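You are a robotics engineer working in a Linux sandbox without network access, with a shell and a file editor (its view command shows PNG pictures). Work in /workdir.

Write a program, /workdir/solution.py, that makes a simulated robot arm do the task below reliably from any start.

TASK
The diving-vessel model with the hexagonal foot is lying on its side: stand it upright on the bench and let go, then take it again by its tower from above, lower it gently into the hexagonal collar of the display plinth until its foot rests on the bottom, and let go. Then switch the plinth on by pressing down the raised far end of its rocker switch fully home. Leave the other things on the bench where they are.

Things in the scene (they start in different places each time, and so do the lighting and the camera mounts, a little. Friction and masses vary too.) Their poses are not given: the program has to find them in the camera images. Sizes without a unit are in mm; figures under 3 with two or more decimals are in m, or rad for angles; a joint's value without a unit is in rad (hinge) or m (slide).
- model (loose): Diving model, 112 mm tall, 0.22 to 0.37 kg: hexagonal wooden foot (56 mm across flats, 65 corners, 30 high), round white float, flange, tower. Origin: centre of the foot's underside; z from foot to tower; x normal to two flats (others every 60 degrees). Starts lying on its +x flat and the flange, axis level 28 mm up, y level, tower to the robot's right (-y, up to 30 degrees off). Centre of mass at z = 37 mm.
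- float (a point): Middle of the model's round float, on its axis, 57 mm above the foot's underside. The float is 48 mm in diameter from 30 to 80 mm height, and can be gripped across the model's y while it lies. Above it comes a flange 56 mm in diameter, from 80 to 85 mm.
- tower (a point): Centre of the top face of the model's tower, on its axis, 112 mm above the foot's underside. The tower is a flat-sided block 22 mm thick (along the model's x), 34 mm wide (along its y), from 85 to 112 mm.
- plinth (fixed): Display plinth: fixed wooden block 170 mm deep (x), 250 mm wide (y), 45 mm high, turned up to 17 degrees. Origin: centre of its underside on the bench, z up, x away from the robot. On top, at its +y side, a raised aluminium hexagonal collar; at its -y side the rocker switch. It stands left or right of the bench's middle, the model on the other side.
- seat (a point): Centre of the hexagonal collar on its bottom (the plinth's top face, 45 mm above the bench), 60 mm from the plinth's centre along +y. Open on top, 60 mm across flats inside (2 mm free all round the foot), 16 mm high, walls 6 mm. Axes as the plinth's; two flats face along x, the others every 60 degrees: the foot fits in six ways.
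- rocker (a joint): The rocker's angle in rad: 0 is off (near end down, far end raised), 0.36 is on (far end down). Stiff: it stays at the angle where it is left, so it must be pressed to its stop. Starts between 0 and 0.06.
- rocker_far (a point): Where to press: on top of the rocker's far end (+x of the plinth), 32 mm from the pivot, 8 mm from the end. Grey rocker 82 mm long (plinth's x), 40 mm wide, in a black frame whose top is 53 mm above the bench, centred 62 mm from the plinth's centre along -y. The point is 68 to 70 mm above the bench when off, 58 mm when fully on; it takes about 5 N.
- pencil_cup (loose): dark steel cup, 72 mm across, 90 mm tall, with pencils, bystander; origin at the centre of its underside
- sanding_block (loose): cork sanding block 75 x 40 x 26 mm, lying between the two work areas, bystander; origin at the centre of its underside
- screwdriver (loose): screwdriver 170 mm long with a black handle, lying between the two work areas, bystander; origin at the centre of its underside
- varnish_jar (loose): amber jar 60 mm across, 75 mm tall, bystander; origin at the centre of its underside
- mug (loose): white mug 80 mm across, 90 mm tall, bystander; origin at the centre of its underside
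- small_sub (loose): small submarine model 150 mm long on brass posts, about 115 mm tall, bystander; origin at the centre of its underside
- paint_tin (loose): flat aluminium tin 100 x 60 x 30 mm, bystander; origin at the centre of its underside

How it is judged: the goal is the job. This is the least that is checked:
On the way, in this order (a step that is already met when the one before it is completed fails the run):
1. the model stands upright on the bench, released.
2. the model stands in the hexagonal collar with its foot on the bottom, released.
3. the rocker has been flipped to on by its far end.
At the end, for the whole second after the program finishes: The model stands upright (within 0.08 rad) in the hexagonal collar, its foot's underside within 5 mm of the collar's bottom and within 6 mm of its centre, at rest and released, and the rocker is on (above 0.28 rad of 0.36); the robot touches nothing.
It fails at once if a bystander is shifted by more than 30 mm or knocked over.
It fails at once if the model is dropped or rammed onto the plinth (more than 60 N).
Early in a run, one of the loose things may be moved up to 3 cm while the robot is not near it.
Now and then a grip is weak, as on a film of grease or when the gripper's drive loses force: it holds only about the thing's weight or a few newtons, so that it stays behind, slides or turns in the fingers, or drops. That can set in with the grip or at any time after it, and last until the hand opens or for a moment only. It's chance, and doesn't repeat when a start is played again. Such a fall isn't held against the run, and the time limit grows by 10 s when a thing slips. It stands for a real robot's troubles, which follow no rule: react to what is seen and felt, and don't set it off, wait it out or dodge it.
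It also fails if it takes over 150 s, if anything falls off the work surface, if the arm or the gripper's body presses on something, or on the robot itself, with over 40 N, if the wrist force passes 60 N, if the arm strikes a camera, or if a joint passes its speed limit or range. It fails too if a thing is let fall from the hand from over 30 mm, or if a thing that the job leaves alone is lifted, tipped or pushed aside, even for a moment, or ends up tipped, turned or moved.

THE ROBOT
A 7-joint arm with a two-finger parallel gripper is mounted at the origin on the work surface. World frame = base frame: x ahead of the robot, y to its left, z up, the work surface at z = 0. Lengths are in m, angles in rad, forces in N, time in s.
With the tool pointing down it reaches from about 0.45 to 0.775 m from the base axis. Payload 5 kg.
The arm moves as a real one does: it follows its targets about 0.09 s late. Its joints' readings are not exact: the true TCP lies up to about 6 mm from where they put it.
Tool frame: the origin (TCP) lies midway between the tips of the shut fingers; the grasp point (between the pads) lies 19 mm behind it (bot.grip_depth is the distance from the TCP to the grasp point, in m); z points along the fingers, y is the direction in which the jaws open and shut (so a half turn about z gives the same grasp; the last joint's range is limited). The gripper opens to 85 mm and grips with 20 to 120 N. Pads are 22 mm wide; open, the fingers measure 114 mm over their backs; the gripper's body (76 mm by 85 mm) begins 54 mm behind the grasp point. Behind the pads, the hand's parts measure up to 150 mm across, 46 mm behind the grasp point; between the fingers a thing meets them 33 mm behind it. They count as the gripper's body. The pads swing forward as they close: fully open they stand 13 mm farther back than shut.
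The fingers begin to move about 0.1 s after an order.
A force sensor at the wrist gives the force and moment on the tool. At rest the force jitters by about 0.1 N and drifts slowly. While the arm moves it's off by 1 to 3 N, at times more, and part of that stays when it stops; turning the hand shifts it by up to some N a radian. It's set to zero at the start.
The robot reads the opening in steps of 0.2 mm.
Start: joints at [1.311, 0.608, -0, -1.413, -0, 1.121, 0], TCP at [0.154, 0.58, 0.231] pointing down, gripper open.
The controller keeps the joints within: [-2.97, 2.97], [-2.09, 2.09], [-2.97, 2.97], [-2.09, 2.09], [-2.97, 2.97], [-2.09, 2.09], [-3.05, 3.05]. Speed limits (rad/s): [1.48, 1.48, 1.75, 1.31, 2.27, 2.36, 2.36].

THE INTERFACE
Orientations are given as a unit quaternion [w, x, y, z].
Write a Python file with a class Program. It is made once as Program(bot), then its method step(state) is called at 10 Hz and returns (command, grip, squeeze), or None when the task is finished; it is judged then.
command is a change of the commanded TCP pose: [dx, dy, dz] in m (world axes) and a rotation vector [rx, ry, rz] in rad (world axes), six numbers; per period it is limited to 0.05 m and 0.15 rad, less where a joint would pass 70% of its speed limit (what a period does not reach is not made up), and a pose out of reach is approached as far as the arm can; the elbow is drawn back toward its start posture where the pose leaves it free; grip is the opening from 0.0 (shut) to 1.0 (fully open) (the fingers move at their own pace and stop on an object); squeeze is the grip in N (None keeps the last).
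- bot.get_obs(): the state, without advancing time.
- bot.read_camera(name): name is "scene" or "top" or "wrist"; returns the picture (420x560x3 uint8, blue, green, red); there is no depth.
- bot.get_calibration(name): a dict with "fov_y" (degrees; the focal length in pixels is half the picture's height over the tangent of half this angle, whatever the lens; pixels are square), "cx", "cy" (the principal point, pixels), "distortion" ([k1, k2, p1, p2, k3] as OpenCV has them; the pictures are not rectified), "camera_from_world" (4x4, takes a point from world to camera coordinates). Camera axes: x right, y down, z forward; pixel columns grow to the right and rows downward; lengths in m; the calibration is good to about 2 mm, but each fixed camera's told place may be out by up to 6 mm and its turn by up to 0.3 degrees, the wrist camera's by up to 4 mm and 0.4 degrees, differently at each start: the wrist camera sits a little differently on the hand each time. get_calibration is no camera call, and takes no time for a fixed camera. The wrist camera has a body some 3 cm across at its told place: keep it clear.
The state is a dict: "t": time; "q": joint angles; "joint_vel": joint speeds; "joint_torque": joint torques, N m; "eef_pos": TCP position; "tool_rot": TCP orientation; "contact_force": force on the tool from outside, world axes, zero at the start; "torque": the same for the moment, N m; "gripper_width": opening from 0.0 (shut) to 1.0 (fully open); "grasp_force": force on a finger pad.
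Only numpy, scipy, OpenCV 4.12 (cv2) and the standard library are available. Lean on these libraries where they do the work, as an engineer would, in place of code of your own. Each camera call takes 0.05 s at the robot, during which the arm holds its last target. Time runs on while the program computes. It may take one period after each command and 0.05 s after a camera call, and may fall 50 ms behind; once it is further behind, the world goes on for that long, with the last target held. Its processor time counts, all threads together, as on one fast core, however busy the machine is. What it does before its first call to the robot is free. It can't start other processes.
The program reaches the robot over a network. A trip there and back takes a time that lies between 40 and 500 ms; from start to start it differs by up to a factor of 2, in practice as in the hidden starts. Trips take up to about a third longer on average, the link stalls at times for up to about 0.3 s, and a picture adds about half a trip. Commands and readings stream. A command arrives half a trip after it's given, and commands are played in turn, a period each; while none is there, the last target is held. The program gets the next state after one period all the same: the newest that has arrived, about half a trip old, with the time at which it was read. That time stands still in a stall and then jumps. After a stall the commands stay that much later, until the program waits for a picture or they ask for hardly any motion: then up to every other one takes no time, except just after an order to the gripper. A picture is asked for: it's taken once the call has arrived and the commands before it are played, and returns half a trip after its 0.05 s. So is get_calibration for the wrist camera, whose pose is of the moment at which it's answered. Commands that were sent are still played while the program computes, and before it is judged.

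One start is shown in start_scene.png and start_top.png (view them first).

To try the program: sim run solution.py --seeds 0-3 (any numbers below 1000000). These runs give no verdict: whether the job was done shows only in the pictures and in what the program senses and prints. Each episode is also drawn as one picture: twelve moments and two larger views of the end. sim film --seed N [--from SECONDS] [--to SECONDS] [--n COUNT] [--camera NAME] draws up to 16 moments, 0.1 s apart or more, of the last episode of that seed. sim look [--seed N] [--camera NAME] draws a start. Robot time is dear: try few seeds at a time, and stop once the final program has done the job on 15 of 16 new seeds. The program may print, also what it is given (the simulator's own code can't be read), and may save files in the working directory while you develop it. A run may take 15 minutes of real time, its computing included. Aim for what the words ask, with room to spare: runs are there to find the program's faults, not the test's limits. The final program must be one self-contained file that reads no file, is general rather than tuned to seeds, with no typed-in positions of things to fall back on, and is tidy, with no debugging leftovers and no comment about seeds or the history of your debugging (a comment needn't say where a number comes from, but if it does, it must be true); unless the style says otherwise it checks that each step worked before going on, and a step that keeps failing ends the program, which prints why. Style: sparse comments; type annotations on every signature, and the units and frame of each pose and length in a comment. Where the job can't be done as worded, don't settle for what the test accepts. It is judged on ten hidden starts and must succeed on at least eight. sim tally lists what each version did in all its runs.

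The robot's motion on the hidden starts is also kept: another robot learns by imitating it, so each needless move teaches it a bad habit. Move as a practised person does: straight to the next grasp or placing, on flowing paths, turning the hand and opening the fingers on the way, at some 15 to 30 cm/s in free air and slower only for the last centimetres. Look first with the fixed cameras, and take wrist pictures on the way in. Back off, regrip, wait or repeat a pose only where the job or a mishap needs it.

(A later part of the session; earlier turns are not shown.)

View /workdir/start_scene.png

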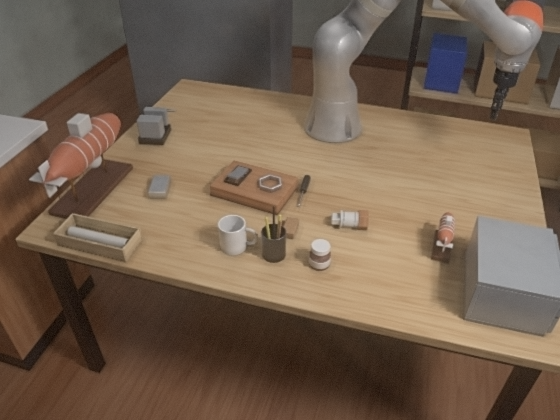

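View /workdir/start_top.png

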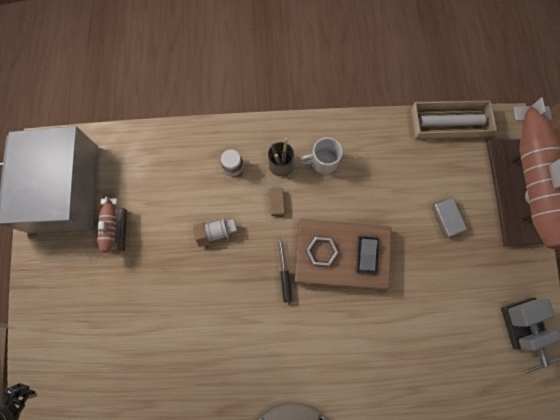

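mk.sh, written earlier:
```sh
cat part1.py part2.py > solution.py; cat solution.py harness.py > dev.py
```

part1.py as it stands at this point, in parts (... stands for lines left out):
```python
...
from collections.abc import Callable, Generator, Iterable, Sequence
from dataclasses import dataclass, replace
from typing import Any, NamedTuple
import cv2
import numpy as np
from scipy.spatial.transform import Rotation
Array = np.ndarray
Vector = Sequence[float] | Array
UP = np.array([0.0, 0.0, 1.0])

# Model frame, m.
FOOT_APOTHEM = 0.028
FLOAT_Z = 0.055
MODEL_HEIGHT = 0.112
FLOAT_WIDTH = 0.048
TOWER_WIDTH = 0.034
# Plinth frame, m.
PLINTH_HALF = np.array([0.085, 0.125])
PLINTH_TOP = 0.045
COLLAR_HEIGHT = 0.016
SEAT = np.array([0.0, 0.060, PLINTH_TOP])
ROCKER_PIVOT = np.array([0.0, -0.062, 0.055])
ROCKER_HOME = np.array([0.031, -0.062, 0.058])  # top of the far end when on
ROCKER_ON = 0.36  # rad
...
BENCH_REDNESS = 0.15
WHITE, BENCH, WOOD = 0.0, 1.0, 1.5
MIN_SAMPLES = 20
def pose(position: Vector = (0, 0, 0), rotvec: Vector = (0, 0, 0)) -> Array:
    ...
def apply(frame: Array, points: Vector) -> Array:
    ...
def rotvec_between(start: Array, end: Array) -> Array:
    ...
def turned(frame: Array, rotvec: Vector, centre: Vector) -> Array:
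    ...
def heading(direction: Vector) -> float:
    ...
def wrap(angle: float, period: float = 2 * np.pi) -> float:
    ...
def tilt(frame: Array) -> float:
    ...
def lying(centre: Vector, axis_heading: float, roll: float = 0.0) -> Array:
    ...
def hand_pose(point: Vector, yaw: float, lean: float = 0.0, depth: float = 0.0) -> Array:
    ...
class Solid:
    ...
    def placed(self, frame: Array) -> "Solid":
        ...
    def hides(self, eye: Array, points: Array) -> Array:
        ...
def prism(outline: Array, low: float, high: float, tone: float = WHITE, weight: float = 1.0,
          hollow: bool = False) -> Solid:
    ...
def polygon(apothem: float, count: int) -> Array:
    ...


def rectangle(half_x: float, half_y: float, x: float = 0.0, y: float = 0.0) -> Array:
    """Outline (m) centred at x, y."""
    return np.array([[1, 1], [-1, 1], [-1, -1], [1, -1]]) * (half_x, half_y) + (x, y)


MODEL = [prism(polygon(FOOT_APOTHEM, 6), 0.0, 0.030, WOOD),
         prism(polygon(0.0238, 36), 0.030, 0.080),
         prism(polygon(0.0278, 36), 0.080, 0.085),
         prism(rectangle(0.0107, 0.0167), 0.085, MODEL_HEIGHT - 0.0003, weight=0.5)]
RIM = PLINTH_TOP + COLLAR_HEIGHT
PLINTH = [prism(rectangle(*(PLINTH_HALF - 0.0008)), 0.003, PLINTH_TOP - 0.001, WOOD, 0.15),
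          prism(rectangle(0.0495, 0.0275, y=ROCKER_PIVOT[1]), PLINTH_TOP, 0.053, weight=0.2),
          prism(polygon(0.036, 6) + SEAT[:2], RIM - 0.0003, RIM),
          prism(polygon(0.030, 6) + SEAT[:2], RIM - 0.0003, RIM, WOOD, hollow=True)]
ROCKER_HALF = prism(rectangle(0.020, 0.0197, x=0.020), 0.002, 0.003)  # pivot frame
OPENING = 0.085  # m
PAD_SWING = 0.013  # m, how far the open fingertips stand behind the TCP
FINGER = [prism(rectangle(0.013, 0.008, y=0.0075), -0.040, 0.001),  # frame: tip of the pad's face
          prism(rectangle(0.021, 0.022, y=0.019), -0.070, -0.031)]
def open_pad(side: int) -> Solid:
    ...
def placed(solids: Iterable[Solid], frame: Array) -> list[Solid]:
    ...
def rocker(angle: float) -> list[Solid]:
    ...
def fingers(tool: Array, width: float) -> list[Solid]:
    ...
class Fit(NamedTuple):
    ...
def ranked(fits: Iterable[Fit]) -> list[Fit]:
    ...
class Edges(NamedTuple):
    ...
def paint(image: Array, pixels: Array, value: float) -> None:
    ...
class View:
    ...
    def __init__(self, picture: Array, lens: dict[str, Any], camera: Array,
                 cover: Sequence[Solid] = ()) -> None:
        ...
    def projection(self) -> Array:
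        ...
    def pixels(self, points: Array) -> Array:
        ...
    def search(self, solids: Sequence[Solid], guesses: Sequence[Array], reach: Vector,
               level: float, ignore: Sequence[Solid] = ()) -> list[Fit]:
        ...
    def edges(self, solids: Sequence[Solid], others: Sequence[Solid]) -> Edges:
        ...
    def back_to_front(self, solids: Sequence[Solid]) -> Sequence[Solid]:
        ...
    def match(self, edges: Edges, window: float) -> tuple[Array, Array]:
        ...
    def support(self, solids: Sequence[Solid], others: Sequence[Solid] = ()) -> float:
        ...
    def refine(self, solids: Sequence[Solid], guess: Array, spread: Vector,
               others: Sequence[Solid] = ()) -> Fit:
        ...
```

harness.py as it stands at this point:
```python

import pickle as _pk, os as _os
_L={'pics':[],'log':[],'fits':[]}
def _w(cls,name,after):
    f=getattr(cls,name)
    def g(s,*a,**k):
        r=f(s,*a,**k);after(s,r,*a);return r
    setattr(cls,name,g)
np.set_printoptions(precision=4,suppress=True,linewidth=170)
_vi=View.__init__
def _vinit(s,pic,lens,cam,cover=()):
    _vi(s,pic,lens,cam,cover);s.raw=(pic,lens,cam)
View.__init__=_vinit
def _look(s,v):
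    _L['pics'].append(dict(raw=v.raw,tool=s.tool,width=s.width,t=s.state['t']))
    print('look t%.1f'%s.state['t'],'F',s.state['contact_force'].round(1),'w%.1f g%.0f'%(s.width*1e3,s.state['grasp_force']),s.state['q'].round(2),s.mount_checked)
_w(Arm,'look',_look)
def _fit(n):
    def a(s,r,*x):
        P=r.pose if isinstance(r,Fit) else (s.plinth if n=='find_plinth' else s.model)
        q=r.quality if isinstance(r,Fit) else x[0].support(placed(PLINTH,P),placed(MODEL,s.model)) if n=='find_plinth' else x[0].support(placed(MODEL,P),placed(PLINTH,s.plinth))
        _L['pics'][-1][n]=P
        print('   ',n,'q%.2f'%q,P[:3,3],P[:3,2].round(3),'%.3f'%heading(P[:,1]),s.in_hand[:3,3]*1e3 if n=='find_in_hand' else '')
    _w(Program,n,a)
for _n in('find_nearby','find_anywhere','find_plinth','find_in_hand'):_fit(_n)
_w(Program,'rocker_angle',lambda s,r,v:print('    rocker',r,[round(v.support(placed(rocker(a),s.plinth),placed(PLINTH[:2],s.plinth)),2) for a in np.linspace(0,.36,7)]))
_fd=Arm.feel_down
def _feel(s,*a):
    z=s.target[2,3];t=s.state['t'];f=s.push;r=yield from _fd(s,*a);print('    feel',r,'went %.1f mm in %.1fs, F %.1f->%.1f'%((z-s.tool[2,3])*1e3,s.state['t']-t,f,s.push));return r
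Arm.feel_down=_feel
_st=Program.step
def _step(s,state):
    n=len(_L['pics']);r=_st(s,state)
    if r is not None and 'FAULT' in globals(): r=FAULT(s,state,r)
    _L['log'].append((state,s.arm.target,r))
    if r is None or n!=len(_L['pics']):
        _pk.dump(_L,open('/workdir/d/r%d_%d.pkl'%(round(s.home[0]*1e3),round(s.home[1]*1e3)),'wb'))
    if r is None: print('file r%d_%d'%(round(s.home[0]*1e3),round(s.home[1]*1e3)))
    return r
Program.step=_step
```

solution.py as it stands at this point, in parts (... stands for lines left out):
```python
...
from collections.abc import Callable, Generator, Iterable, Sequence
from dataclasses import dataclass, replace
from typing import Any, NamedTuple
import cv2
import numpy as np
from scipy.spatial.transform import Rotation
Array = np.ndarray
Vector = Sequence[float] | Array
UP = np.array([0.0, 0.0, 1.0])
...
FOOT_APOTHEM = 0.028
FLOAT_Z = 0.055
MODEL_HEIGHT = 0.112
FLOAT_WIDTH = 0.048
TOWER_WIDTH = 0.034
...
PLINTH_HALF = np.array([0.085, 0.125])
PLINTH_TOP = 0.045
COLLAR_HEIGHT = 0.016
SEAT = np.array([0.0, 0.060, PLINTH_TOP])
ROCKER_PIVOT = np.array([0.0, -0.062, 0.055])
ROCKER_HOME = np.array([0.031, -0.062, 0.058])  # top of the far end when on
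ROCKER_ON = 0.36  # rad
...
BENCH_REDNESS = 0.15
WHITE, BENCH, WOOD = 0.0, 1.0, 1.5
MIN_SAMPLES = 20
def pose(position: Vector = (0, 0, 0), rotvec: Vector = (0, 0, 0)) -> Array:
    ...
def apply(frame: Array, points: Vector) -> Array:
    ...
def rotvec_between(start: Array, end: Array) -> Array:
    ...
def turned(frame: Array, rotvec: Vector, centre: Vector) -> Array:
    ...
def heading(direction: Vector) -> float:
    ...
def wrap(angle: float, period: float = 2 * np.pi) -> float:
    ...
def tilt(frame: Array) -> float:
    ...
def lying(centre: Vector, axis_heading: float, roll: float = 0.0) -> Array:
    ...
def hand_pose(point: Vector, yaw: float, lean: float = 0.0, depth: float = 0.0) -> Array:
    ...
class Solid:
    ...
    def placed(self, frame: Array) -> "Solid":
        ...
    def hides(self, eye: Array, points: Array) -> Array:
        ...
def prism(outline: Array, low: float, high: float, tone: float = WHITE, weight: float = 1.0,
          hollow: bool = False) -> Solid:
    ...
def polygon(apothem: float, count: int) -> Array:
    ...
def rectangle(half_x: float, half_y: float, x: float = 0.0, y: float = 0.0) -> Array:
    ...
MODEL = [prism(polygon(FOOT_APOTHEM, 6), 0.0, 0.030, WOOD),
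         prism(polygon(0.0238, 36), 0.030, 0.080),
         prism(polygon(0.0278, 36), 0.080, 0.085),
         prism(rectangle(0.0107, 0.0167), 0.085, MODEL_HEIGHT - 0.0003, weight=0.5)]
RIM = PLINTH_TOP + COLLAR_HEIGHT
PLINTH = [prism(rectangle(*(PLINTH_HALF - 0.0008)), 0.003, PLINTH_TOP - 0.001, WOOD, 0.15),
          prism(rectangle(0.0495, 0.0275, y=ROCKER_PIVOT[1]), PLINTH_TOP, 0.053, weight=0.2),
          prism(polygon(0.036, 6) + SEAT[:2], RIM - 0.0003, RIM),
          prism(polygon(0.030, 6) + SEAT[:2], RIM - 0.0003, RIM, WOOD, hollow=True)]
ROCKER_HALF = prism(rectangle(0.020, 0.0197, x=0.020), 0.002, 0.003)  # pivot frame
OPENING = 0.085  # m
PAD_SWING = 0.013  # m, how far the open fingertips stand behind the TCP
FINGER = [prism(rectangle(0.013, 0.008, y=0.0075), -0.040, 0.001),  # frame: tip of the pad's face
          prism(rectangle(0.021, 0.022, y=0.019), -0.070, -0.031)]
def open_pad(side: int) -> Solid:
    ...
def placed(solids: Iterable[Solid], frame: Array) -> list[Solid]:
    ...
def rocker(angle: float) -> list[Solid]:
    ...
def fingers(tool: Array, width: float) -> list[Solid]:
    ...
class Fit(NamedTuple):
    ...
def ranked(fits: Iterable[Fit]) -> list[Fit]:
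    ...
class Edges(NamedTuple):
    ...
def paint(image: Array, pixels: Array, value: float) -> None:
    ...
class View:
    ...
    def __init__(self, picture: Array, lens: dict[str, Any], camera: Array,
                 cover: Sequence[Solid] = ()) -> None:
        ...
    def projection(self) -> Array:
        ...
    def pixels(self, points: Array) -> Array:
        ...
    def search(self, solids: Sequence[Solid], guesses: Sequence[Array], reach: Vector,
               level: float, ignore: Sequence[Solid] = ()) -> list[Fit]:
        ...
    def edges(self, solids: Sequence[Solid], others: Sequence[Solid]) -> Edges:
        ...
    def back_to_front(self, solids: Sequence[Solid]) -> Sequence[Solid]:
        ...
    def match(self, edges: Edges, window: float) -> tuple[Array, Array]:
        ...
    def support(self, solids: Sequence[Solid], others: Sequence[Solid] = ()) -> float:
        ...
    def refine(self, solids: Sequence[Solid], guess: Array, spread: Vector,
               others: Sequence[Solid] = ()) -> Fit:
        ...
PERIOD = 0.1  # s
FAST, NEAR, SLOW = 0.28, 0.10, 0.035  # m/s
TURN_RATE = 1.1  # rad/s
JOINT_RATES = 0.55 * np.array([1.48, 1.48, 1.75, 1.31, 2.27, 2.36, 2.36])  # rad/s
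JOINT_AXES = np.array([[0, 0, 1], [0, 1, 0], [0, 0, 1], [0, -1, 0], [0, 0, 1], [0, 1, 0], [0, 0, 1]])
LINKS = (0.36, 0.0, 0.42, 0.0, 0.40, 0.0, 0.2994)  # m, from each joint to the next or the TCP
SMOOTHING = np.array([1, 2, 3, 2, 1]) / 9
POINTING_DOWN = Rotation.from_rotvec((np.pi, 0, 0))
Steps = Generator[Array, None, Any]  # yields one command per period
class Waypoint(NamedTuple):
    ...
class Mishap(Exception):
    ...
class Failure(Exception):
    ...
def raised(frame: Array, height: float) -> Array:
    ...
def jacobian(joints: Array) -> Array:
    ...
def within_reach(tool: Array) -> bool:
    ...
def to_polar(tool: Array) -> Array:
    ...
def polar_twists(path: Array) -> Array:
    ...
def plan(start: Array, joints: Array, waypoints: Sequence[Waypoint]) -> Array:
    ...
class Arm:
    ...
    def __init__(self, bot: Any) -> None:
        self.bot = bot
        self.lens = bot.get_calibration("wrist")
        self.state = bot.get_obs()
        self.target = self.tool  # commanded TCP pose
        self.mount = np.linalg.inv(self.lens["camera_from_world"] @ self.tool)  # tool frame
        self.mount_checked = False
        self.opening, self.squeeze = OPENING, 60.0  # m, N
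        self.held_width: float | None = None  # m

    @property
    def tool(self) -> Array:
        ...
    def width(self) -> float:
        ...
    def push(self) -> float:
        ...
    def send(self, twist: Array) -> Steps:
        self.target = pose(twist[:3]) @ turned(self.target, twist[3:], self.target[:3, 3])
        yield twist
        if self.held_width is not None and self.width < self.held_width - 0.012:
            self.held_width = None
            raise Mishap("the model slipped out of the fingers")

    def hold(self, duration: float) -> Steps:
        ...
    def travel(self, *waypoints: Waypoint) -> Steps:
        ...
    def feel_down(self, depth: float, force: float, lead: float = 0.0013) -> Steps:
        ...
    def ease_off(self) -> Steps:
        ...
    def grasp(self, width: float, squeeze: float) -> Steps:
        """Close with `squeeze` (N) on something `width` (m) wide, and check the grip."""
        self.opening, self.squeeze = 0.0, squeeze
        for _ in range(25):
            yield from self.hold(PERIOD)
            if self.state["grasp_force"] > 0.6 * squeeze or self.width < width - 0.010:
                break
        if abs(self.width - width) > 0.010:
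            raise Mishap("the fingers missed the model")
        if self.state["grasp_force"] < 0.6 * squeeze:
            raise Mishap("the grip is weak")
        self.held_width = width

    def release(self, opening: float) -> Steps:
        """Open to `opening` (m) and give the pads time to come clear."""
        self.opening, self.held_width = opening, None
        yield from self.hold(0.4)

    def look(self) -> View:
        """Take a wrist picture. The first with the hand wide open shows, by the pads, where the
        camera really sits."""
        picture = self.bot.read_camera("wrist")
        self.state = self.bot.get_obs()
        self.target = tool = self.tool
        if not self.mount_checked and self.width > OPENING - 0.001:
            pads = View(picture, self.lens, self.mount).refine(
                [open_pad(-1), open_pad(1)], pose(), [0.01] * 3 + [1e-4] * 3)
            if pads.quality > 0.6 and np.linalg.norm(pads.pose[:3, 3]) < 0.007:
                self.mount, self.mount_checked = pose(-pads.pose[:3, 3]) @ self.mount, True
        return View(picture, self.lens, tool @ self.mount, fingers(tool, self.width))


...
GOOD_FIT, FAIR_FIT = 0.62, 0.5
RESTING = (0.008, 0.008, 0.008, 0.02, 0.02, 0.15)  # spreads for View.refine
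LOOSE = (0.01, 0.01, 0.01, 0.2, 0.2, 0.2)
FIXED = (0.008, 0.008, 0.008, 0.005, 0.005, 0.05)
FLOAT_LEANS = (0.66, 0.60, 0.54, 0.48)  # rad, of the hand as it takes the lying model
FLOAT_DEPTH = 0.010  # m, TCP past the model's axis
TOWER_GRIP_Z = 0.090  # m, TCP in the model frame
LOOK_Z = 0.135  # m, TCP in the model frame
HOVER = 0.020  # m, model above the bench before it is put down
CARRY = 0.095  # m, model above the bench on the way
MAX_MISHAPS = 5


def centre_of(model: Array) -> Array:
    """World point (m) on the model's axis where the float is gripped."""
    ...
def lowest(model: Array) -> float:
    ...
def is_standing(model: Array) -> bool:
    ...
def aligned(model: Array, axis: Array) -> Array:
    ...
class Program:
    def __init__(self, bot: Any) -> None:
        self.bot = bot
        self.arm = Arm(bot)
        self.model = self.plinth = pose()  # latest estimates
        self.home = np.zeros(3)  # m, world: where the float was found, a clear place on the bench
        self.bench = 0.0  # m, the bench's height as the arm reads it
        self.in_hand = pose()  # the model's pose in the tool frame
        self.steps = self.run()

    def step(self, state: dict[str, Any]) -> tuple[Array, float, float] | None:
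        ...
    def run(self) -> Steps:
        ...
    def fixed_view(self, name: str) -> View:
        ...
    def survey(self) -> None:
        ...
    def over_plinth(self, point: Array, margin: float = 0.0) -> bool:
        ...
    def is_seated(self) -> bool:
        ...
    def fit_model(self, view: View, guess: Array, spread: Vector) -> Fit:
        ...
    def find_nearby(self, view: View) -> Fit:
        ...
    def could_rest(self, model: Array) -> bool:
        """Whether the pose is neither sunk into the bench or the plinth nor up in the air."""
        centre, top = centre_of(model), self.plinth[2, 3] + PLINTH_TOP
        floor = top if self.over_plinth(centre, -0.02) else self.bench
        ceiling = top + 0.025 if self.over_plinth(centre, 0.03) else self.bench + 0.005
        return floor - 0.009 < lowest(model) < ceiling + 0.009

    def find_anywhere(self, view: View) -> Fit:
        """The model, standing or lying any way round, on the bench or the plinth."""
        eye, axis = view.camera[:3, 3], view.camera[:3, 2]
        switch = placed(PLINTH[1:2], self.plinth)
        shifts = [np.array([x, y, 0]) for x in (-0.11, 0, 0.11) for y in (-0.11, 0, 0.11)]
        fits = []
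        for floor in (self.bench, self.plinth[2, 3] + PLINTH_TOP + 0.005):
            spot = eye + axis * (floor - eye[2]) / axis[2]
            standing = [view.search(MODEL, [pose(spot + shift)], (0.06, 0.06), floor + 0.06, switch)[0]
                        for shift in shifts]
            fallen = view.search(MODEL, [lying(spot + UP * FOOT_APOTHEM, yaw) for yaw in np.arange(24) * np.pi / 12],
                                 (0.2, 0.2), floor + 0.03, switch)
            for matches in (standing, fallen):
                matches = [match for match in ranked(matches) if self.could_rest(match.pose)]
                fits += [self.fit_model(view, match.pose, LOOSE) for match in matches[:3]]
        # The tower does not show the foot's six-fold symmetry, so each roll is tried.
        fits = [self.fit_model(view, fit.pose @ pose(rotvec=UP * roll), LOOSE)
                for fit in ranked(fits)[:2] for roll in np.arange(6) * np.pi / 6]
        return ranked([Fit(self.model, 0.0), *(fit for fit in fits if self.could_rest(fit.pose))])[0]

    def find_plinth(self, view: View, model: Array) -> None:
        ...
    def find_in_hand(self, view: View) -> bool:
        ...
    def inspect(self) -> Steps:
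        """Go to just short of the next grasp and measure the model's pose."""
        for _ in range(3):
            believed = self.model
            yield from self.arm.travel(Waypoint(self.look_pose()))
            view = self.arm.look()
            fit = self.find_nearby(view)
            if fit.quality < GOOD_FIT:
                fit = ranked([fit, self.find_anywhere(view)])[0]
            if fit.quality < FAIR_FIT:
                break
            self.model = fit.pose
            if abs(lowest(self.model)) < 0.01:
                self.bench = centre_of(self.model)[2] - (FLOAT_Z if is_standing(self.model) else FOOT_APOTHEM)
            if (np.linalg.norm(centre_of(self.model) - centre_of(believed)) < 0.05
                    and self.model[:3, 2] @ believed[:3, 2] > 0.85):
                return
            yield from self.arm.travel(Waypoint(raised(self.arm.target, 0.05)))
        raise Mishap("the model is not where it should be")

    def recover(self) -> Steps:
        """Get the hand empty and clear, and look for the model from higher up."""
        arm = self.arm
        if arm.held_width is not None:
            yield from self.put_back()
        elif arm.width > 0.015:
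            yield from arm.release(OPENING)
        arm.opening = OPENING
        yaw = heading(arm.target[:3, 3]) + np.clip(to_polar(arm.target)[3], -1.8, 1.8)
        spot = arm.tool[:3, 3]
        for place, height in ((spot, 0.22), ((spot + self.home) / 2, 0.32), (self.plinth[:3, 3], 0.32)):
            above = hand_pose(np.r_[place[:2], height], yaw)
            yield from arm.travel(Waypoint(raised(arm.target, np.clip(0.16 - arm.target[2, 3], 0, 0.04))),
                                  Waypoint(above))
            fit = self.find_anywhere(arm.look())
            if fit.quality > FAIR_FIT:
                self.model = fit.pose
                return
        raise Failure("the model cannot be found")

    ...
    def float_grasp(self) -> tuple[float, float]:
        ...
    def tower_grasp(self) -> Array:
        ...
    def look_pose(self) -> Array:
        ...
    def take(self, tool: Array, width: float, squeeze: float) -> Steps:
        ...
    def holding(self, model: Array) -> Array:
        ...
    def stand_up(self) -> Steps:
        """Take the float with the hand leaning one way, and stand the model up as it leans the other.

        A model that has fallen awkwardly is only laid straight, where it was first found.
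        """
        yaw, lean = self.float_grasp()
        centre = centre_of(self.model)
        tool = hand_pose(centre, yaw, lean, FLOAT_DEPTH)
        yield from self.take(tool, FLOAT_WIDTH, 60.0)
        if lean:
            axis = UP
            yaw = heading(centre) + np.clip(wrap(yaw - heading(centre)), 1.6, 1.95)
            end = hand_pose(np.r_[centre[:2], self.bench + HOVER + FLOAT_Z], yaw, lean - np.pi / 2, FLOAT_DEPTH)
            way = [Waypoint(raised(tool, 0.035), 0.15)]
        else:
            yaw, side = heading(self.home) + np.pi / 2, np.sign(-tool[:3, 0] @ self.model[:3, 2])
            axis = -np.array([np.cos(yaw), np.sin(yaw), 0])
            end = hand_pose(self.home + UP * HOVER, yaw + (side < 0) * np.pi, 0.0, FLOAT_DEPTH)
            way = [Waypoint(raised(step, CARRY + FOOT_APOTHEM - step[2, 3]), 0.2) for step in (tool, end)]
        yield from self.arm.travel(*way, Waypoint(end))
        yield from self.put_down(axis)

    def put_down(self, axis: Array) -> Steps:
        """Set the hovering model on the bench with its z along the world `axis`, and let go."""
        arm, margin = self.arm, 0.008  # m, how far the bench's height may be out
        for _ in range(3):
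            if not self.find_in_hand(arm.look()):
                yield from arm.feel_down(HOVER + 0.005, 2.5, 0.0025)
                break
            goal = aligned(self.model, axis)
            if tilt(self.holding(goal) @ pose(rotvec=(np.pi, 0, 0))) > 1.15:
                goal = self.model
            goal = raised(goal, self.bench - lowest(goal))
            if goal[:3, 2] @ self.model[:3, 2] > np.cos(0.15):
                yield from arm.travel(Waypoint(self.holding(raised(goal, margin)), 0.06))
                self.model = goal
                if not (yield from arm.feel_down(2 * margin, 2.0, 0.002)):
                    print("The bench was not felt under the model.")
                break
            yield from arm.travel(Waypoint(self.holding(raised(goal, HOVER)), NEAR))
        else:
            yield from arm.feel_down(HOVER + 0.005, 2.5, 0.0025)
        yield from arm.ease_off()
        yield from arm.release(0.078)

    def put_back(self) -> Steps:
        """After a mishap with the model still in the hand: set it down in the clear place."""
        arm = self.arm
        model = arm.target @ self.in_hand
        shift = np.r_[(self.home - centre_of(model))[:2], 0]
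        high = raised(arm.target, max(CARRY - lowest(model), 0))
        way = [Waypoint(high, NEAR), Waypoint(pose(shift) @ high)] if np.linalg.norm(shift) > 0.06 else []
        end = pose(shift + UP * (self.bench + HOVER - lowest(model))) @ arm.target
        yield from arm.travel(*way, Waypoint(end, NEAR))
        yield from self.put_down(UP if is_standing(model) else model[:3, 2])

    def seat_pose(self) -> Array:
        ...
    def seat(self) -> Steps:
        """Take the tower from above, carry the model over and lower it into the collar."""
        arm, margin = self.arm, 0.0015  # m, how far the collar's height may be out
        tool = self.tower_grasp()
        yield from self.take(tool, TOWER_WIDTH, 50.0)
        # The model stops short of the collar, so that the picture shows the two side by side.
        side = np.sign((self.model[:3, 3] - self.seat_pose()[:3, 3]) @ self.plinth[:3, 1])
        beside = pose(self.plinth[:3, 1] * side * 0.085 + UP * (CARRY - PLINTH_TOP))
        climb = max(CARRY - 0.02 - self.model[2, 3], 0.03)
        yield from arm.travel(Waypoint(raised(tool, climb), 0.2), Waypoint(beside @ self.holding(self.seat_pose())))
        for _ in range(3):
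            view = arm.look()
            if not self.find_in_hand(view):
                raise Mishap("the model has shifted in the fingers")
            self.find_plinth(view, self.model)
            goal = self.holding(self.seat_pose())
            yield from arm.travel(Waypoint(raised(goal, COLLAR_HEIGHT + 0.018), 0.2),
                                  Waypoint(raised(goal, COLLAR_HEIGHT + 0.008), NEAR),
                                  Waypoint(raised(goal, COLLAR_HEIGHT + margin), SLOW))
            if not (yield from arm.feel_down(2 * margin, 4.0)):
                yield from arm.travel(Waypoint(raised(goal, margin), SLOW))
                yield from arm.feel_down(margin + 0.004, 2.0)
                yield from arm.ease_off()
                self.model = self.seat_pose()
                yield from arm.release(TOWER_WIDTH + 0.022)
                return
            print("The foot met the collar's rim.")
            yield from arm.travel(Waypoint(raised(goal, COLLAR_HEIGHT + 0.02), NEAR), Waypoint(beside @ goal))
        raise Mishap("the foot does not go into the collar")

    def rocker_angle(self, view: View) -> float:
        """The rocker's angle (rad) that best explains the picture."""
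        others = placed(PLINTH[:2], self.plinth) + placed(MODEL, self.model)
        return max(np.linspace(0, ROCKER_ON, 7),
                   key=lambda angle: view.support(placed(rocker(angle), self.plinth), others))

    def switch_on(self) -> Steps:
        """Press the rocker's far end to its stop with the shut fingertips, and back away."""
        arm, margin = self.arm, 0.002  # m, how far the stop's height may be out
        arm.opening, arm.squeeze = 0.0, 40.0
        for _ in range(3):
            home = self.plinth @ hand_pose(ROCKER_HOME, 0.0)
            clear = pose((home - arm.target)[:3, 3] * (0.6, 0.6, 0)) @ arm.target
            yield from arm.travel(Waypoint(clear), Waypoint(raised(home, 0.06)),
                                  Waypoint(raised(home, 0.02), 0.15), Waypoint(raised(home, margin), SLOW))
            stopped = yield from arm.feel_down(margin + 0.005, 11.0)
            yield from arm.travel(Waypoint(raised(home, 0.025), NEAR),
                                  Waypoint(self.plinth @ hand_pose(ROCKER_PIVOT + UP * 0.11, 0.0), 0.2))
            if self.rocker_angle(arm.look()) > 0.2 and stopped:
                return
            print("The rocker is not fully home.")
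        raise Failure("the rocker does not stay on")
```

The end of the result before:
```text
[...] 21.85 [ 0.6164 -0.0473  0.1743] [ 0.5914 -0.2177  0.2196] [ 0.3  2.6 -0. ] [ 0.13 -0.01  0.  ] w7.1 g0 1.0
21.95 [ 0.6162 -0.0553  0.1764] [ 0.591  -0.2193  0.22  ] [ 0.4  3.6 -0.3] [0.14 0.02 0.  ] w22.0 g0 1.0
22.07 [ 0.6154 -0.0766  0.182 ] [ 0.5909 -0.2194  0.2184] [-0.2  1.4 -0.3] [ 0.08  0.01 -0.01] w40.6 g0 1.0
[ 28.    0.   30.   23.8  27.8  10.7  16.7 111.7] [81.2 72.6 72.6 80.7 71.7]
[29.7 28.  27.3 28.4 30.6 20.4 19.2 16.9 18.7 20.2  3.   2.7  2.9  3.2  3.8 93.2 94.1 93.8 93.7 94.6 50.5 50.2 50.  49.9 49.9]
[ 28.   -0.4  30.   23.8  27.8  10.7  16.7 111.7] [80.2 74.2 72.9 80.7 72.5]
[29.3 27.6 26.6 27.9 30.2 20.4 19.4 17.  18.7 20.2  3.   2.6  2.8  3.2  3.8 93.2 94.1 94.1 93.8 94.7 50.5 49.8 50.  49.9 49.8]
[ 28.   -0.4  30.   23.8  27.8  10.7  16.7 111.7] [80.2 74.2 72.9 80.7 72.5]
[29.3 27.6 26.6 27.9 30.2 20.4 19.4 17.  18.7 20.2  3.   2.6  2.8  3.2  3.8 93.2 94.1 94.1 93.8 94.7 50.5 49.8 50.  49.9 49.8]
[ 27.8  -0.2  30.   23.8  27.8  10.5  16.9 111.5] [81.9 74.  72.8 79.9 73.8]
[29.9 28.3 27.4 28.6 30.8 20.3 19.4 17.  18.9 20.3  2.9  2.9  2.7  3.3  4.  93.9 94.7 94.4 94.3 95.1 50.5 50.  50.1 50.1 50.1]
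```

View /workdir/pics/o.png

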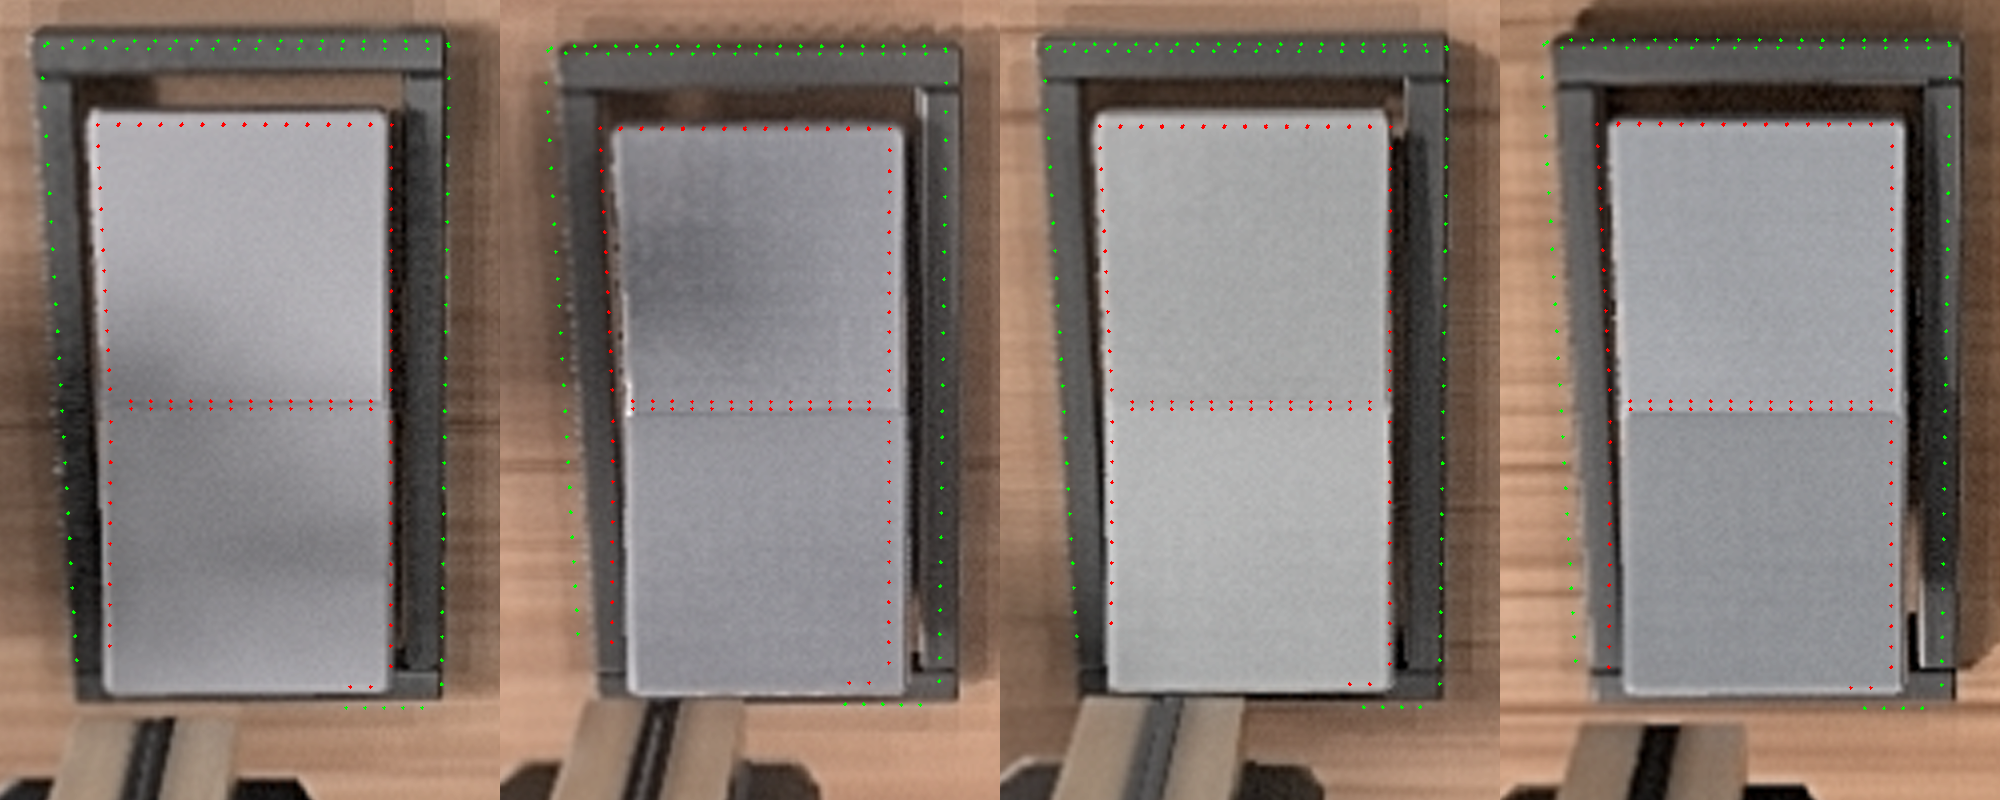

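```bash
cd /workdir; python3 - <<'E'
def rep(a,b):
    global s
    assert a in s,a
    s=s.replace(a,b)
s=open('part1.py').read()
rep("prism(polygon(FOOT_APOTHEM, 6), 0.0, 0.030, WOOD)","prism(polygon(0.0278, 6), 0.0, 0.030, WOOD)")
rep("rectangle(0.0107, 0.0167), 0.085, MODEL_HEIGHT - 0.0003","rectangle(0.0105, 0.0168), 0.085, 0.1115")
rep("MODEL_HEIGHT = 0.112\n","")
rep("MODEL = [","# Outlines are drawn a little under size, as the things' edges are rounded.\nMODEL = [")
open('part1.py','w').write(s)
s=open('part2.py').read()
rep('''    def look(self) -> View:
        """Take a wrist picture. The first with the hand wide open shows, by the pads, where the
        camera really sits."""
''','''    def look(self) -> Steps:
        """Let the lagging arm arrive and return the wrist camera's view. The first picture with
        the hand wide open shows, by the pads, where the camera really sits."""
        yield from self.hold(0.2)
''')
rep("view = self.arm.look()","view = yield from self.arm.look()")
rep("view = arm.look()","view = yield from arm.look()")
s=s.replace("(arm.look())","((yield from arm.look()))")
rep('''        self.held_width: float | None = None  # m
''','''        self.held_width: float | None = None  # m
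        self.lift_off: Array | None = None  # m, where the TCP took hold, until it has left there
''')
rep('''        if self.held_width is not None and self.width < self.held_width - 0.012:
            self.held_width = None
            raise Mishap("the model slipped out of the fingers")
''','''        if self.held_width is not None:
            self.check_grip(self.held_width)

    def check_grip(self, width: float) -> None:
        """Stop if the model, `width` (m) wide, is gone, or if the grip weakens as it is lifted."""
        if self.width < width - 0.012:
            self.held_width = None
            raise Mishap("the model slipped out of the fingers")
        if self.lift_off is None or np.linalg.norm(self.state["eef_pos"] - self.lift_off) > 0.012:
            self.lift_off = None
        elif self.state["grasp_force"] < 0.5 * self.squeeze:
            self.lift_off = None
            raise Mishap("the grip has gone weak")
''')
rep("        self.held_width = width\n",'        self.held_width, self.lift_off = width, self.state["eef_pos"]\n')
rep("        self.bench = 0.0  # m, the bench's height as the arm reads it\n","")
rep('''            if abs(lowest(self.model)) < 0.01:
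                self.bench = centre_of(self.model)[2] - (FLOAT_Z if is_standing(self.model) else FOOT_APOTHEM)
''','')
rep("else self.bench\n","else 0.0\n");rep("self.bench + 0.005","0.005");rep("(self.bench, self","(0.0, self")
rep("self.bench + HOVER","HOVER");rep("self.bench - lowest(goal)","-lowest(goal)")
rep("HOVER = 0.020","HOVER = 0.024")
rep('''        if arm.held_width is not None:
            yield from self.put_back()
        elif arm.width > 0.015:
            yield from arm.release(OPENING)
        arm.opening = OPENING
''','''        spot = arm.tool[:3, 3]
        if arm.held_width is not None:
            yield from self.put_back()
            return
        if arm.width > 0.015:
            yield from arm.release(OPENING)
        arm.opening = OPENING
        if is_standing(self.model) and np.linalg.norm(spot - apply(self.model, UP * TOWER_GRIP_Z)) < 0.04:
            return
''')
rep("        spot = arm.tool[:3, 3]\n        for place","        for place")
rep("arm, margin = self.arm, 0.002 ","arm, margin = self.arm, 0.0025 ")
rep('''        others = placed(PLINTH[:2], self.plinth) + placed(MODEL, self.model)
''','''        model = placed(MODEL, self.model)
        plinth = view.refine(PLINTH, self.plinth, np.divide(FIXED, 4), model).pose
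        others = placed(PLINTH[:2], plinth) + model
''')
rep("rocker(angle), self.plinth)","rocker(angle), plinth)")
rep("ROCKER_PIVOT + UP * 0.11","ROCKER_PIVOT + (-0.02, 0, 0.11)")
open('part2.py','w').write(s)
s=open('harness.py').read()
rep("_w(Arm,'look',_look)","""_lk=Arm.look
def _look2(s):
    v=yield from _lk(s);_look(s,v);return v
Arm.look=_look2""")
open('harness.py','w').write(s)
E
sh mk.sh; sim run dev.py --seeds 7-10
```

```text
seed 7: ran (35.81 s, 0.18 s of it while the program computed)
  peaks (forces smoothed over 0.04 s; joint_speed as a share of its limit): {'wrist_N': 32.06, 'joint_speed': 0.57}
  printed:
    look t5.8 F [ 0.2  0.2 -0.2] w85.1 g0 [-0.68  0.93  0.16 -1.27  0.25  1.19 -2.26] True
        find_nearby q0.79 [ 0.532  -0.1634  0.0287] [ 0.043 -0.999  0.006] 0.043 
    look t10.9 F [ 0.1  0.3 -3.5] w46.3 g63 [ 0.52  1.11 -0.71 -1.68 -0.47  0.66 -1.05] True
        find_in_hand q0.72 [ 0.5335 -0.2166  0.0232] [ 0.008 -0.014  1.   ] -0.001 [44.9409 -0.8997 22.8021]
        feel True went 4.4 mm in 2.2s, F -3.5->1.3
    look t16.6 F [-0.   0.  -0.3] w77.9 g0 [-0.41  0.68  0.04 -1.57 -0.03  0.89 -1.93] True
        find_nearby q0.70 [ 0.5344 -0.2163  0.0027] [0.    0.009 1.   ] -0.032 
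    look t21.3 F [-0.2 -0.5 -3.5] w32.9 g50 [ 0.47  0.67 -0.16 -1.45  0.11  1.02  0.08] True
        find_in_hand q0.82 [0.5651 0.2128 0.0948] [-0.006  0.015  1.   ] -1.359 [-0.4098  0.703  90.0725]
        find_plinth q0.96 [0.5618 0.2372 0.0042] [-0.    -0.001  1.   ] 1.776 
        feel False went 3.2 mm in 1.8s, F -3.2->-3.7
        feel True went 2.4 mm in 1.5s, F -3.1->1.6
    look t28.5 F [ 0.1 -0.4  0.2] w55.9 g0 [ 0.5   0.71 -0.01 -1.37  0.01  1.06  0.28] True
        find_nearby q0.82 [0.5488 0.296  0.0486] [0.012 0.003 1.   ] -1.347 
        feel True went 2.4 mm in 2.0s, F 6.0->18.2
    look t34.3 F [ 0.1 -0.3  0.2] w0.0 g0 [ 0.3   0.64 -0.   -1.53  0.    0.97  0.09] True
        rocker 0.3 [0.38, 0.38, 0.4, 0.44, 0.57, 0.65, 0.64]
    Done: the model stands in the collar and the plinth is on.
    file r550_-212
seed 8: ran (37.47 s, 0.19 s of it while the program computed)
  peaks (forces smoothed over 0.04 s; joint_speed as a share of its limit): {'wrist_N': 23.85, 'joint_speed': 0.56}
  printed:
    look t6.3 F [ 0.6 -0.  -0.3] w85.1 g0 [-0.71  0.97  0.16 -1.21  0.26  1.2  -2.2 ] True
        find_nearby q0.84 [ 0.5834 -0.1844  0.0305] [-0.137 -0.991  0.008] -0.138 
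    look t11.6 F [ 0.2  0.9 -3.4] w46.1 g62 [ 0.35  1.14 -0.59 -1.44 -0.48  0.87 -1.05] True
        find_in_hand q0.67 [ 0.5765 -0.2376  0.0236] [-0.017 -0.015  1.   ] -0.149 [44.4657  0.4361 22.8568]
        feel True went 3.2 mm in 1.5s, F -2.5->2.3
    look t16.6 F [-0.2  0.4 -0.2] w77.9 g0 [-0.41  0.77  0.03 -1.4  -0.02  0.97 -1.8 ] True
        find_nearby q0.75 [ 0.5754 -0.2383  0.0032] [-0.007  0.006  1.   ] -0.175 
    look t21.9 F [-0.2  0.8 -3.7] w32.4 g57 [ 0.45  0.69 -0.14 -1.42  0.11  1.04  0.12] True
        find_in_hand q0.82 [0.5718 0.217  0.09  ] [0.003 0.007 1.   ] -1.412 [-0.3771  0.7433 94.8616]
        find_plinth q0.94 [0.5656 0.2421 0.0045] [-0.001  0.     1.   ] 1.735 
        feel False went 3.2 mm in 2.2s, F -3.5->-3.3
        feel True went 1.9 mm in 1.7s, F -2.5->-0.2
    look t29.6 F [-0.2  0.7 -0.1] w55.9 g0 [ 0.5   0.73 -0.01 -1.34  0.01  1.08  0.33] True
        find_nearby q0.79 [0.555  0.3012 0.0489] [0.01  0.007 1.   ] -1.397 
        feel True went 2.6 mm in 2.3s, F -0.5->11.0
    look t35.9 F [ 0.1  0.8 -0.1] w0.0 g0 [ 0.31  0.65 -0.   -1.52  0.    0.97  0.14] True
        rocker 0.3 [0.49, 0.48, 0.48, 0.51, 0.61, 0.7, 0.69]
    Done: the model stands in the collar and the plinth is on.
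    file r562_-246
seed 9: ran (33.31 s, 0.16 s of it while the program computed)
  peaks (forces smoothed over 0.04 s; joint_speed as a share of its limit): {'wrist_N': 31.08, 'joint_speed': 0.55}
  printed:
    look t4.7 F [-0.5  0.2  0.1] w85.1 g0 [-0.1   0.99  0.26 -1.17  0.21  1.15 -2.02] True
        find_nearby q0.81 [0.6118 0.2145 0.0307] [ 0.405 -0.914  0.002] 0.417 
    look t9.7 F [-0.1  0.3 -2.4] w46.1 g62 [ 0.89  1.19 -0.52 -1.25 -0.48  1.04 -1.05] True
        find_in_hand q0.68 [0.6331 0.1644 0.0231] [ 0.011 -0.039  0.999] 0.416 [44.4141 -0.7471 23.7966]
        feel True went 3.0 mm in 1.4s, F -2.2->-0.1
    look t14.4 F [ 0.1  0.  -0.6] w77.9 g0 [ 0.23  0.84  0.03 -1.28 -0.02  1.03 -1.72] True
        find_nearby q0.64 [0.6314 0.1632 0.0023] [0.019 0.01  1.   ] 0.463 
    look t19.4 F [ 0.2 -0.4 -2.7] w33.1 g49 [ 0.25  0.55 -0.3  -1.67  0.17  0.94 -0.27] True
        find_in_hand q0.79 [0.537  0.0053 0.095 ] [-0.009  0.036  0.999] -1.466 [-0.1602  0.5964 89.927 ]
        find_plinth q0.95 [ 0.5511 -0.1384  0.0019] [-0.  0.  1.] 1.728 
        feel False went 3.2 mm in 2.1s, F -2.7->-2.4
        feel True went 1.7 mm in 1.4s, F -2.1->4.6
    look t27.1 F [-0.8 -0.6 -0.2] w55.9 g0 [-0.12  0.56 -0.04 -1.64  0.02  0.94 -0.32] True
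        find_nearby q0.69 [ 0.5418 -0.0799  0.0469] [-0.001  0.015  1.   ] -1.384 
        feel True went 0.2 mm in 0.8s, F 5.4->17.6
    look t31.7 F [-0.9 -0.6 -0. ] w0.0 g0 [-0.35  0.64 -0.01 -1.55  0.01  0.96 -0.52] True
        rocker 0.36 [0.36, 0.37, 0.4, 0.45, 0.5, 0.5, 0.51]
    Done: the model stands in the collar and the plinth is on.
    file r624_162
seed 10: ran (38.82 s, 0.17 s of it while the program computed)
  peaks (forces smoothed over 0.04 s; joint_speed as a share of its limit): {'wrist_N': 25.62, 'joint_speed': 0.57}
  printed:
    look t6.2 F [ 0.2 -0.2 -0.3] w85.1 g0 [-0.66  1.08  0.14 -0.97  0.15  1.43 -2.49] True
        find_nearby q0.80 [ 0.5411 -0.2304  0.0301] [ 0.336 -0.942  0.002] 0.342 
    look t12.1 F [-0.1 -0.1 -2.8] w46.1 g62 [ 0.38  1.17 -0.72 -1.53 -0.39  0.7  -1.16] True
        find_in_hand q0.72 [ 0.559  -0.2812  0.023 ] [-0.006 -0.033  0.999] -0.091 [44.6698 -0.6573 23.5619]
        feel True went 4.2 mm in 2.2s, F -2.2->1.6
    look t17.8 F [-0.2 -0.2 -0.3] w77.9 g0 [-0.49  0.78  0.03 -1.39 -0.03  0.98 -1.93] True
        find_nearby q0.71 [ 0.5587 -0.2816  0.0027] [0.001 0.01  1.   ] -0.116 
    look t23.0 F [ 0.1 -0.1 -2.8] w32.9 g50 [ 0.44  0.7  -0.21 -1.39  0.15  1.05  0.44] True
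        find_in_hand q0.80 [0.5923 0.1815 0.0944] [-0.009  0.012  1.   ] -1.818 [-0.2606  0.1051 90.4831]
        find_plinth q0.95 [0.5967 0.2049 0.0038] [-0.    -0.002  1.   ] 1.355 
        feel False went 3.0 mm in 2.0s, F -2.8->-2.9
        feel True went 2.8 mm in 2.1s, F -2.6->-0.0
    look t31.3 F [0.1 0.2 0.3] w55.9 g0 [ 0.41  0.8  -0.01 -1.21  0.01  1.13  0.62] True
        find_nearby q0.79 [0.6088 0.2633 0.048 ] [0.002 0.    1.   ] -1.749 
        feel True went 2.0 mm in 2.1s, F 5.8->17.8
    look t37.3 F [-0.1  0.1  0.2] w0.0 g0 [ 0.26  0.65 -0.   -1.53  0.    0.97  0.47] True
        rocker 0.3 [0.45, 0.47, 0.47, 0.49, 0.56, 0.65, 0.68]
    Done: the model stands in the collar and the plinth is on.
    file r556_-264
seed 7 drawn, picture: /workdir/pics/film_21_7.png
seed 8 drawn, picture: /workdir/pics/film_21_8.png
seed 9 drawn, picture: /workdir/pics/film_21_9.png
seed 10 drawn, picture: /workdir/pics/film_21_10.png
4 run
```

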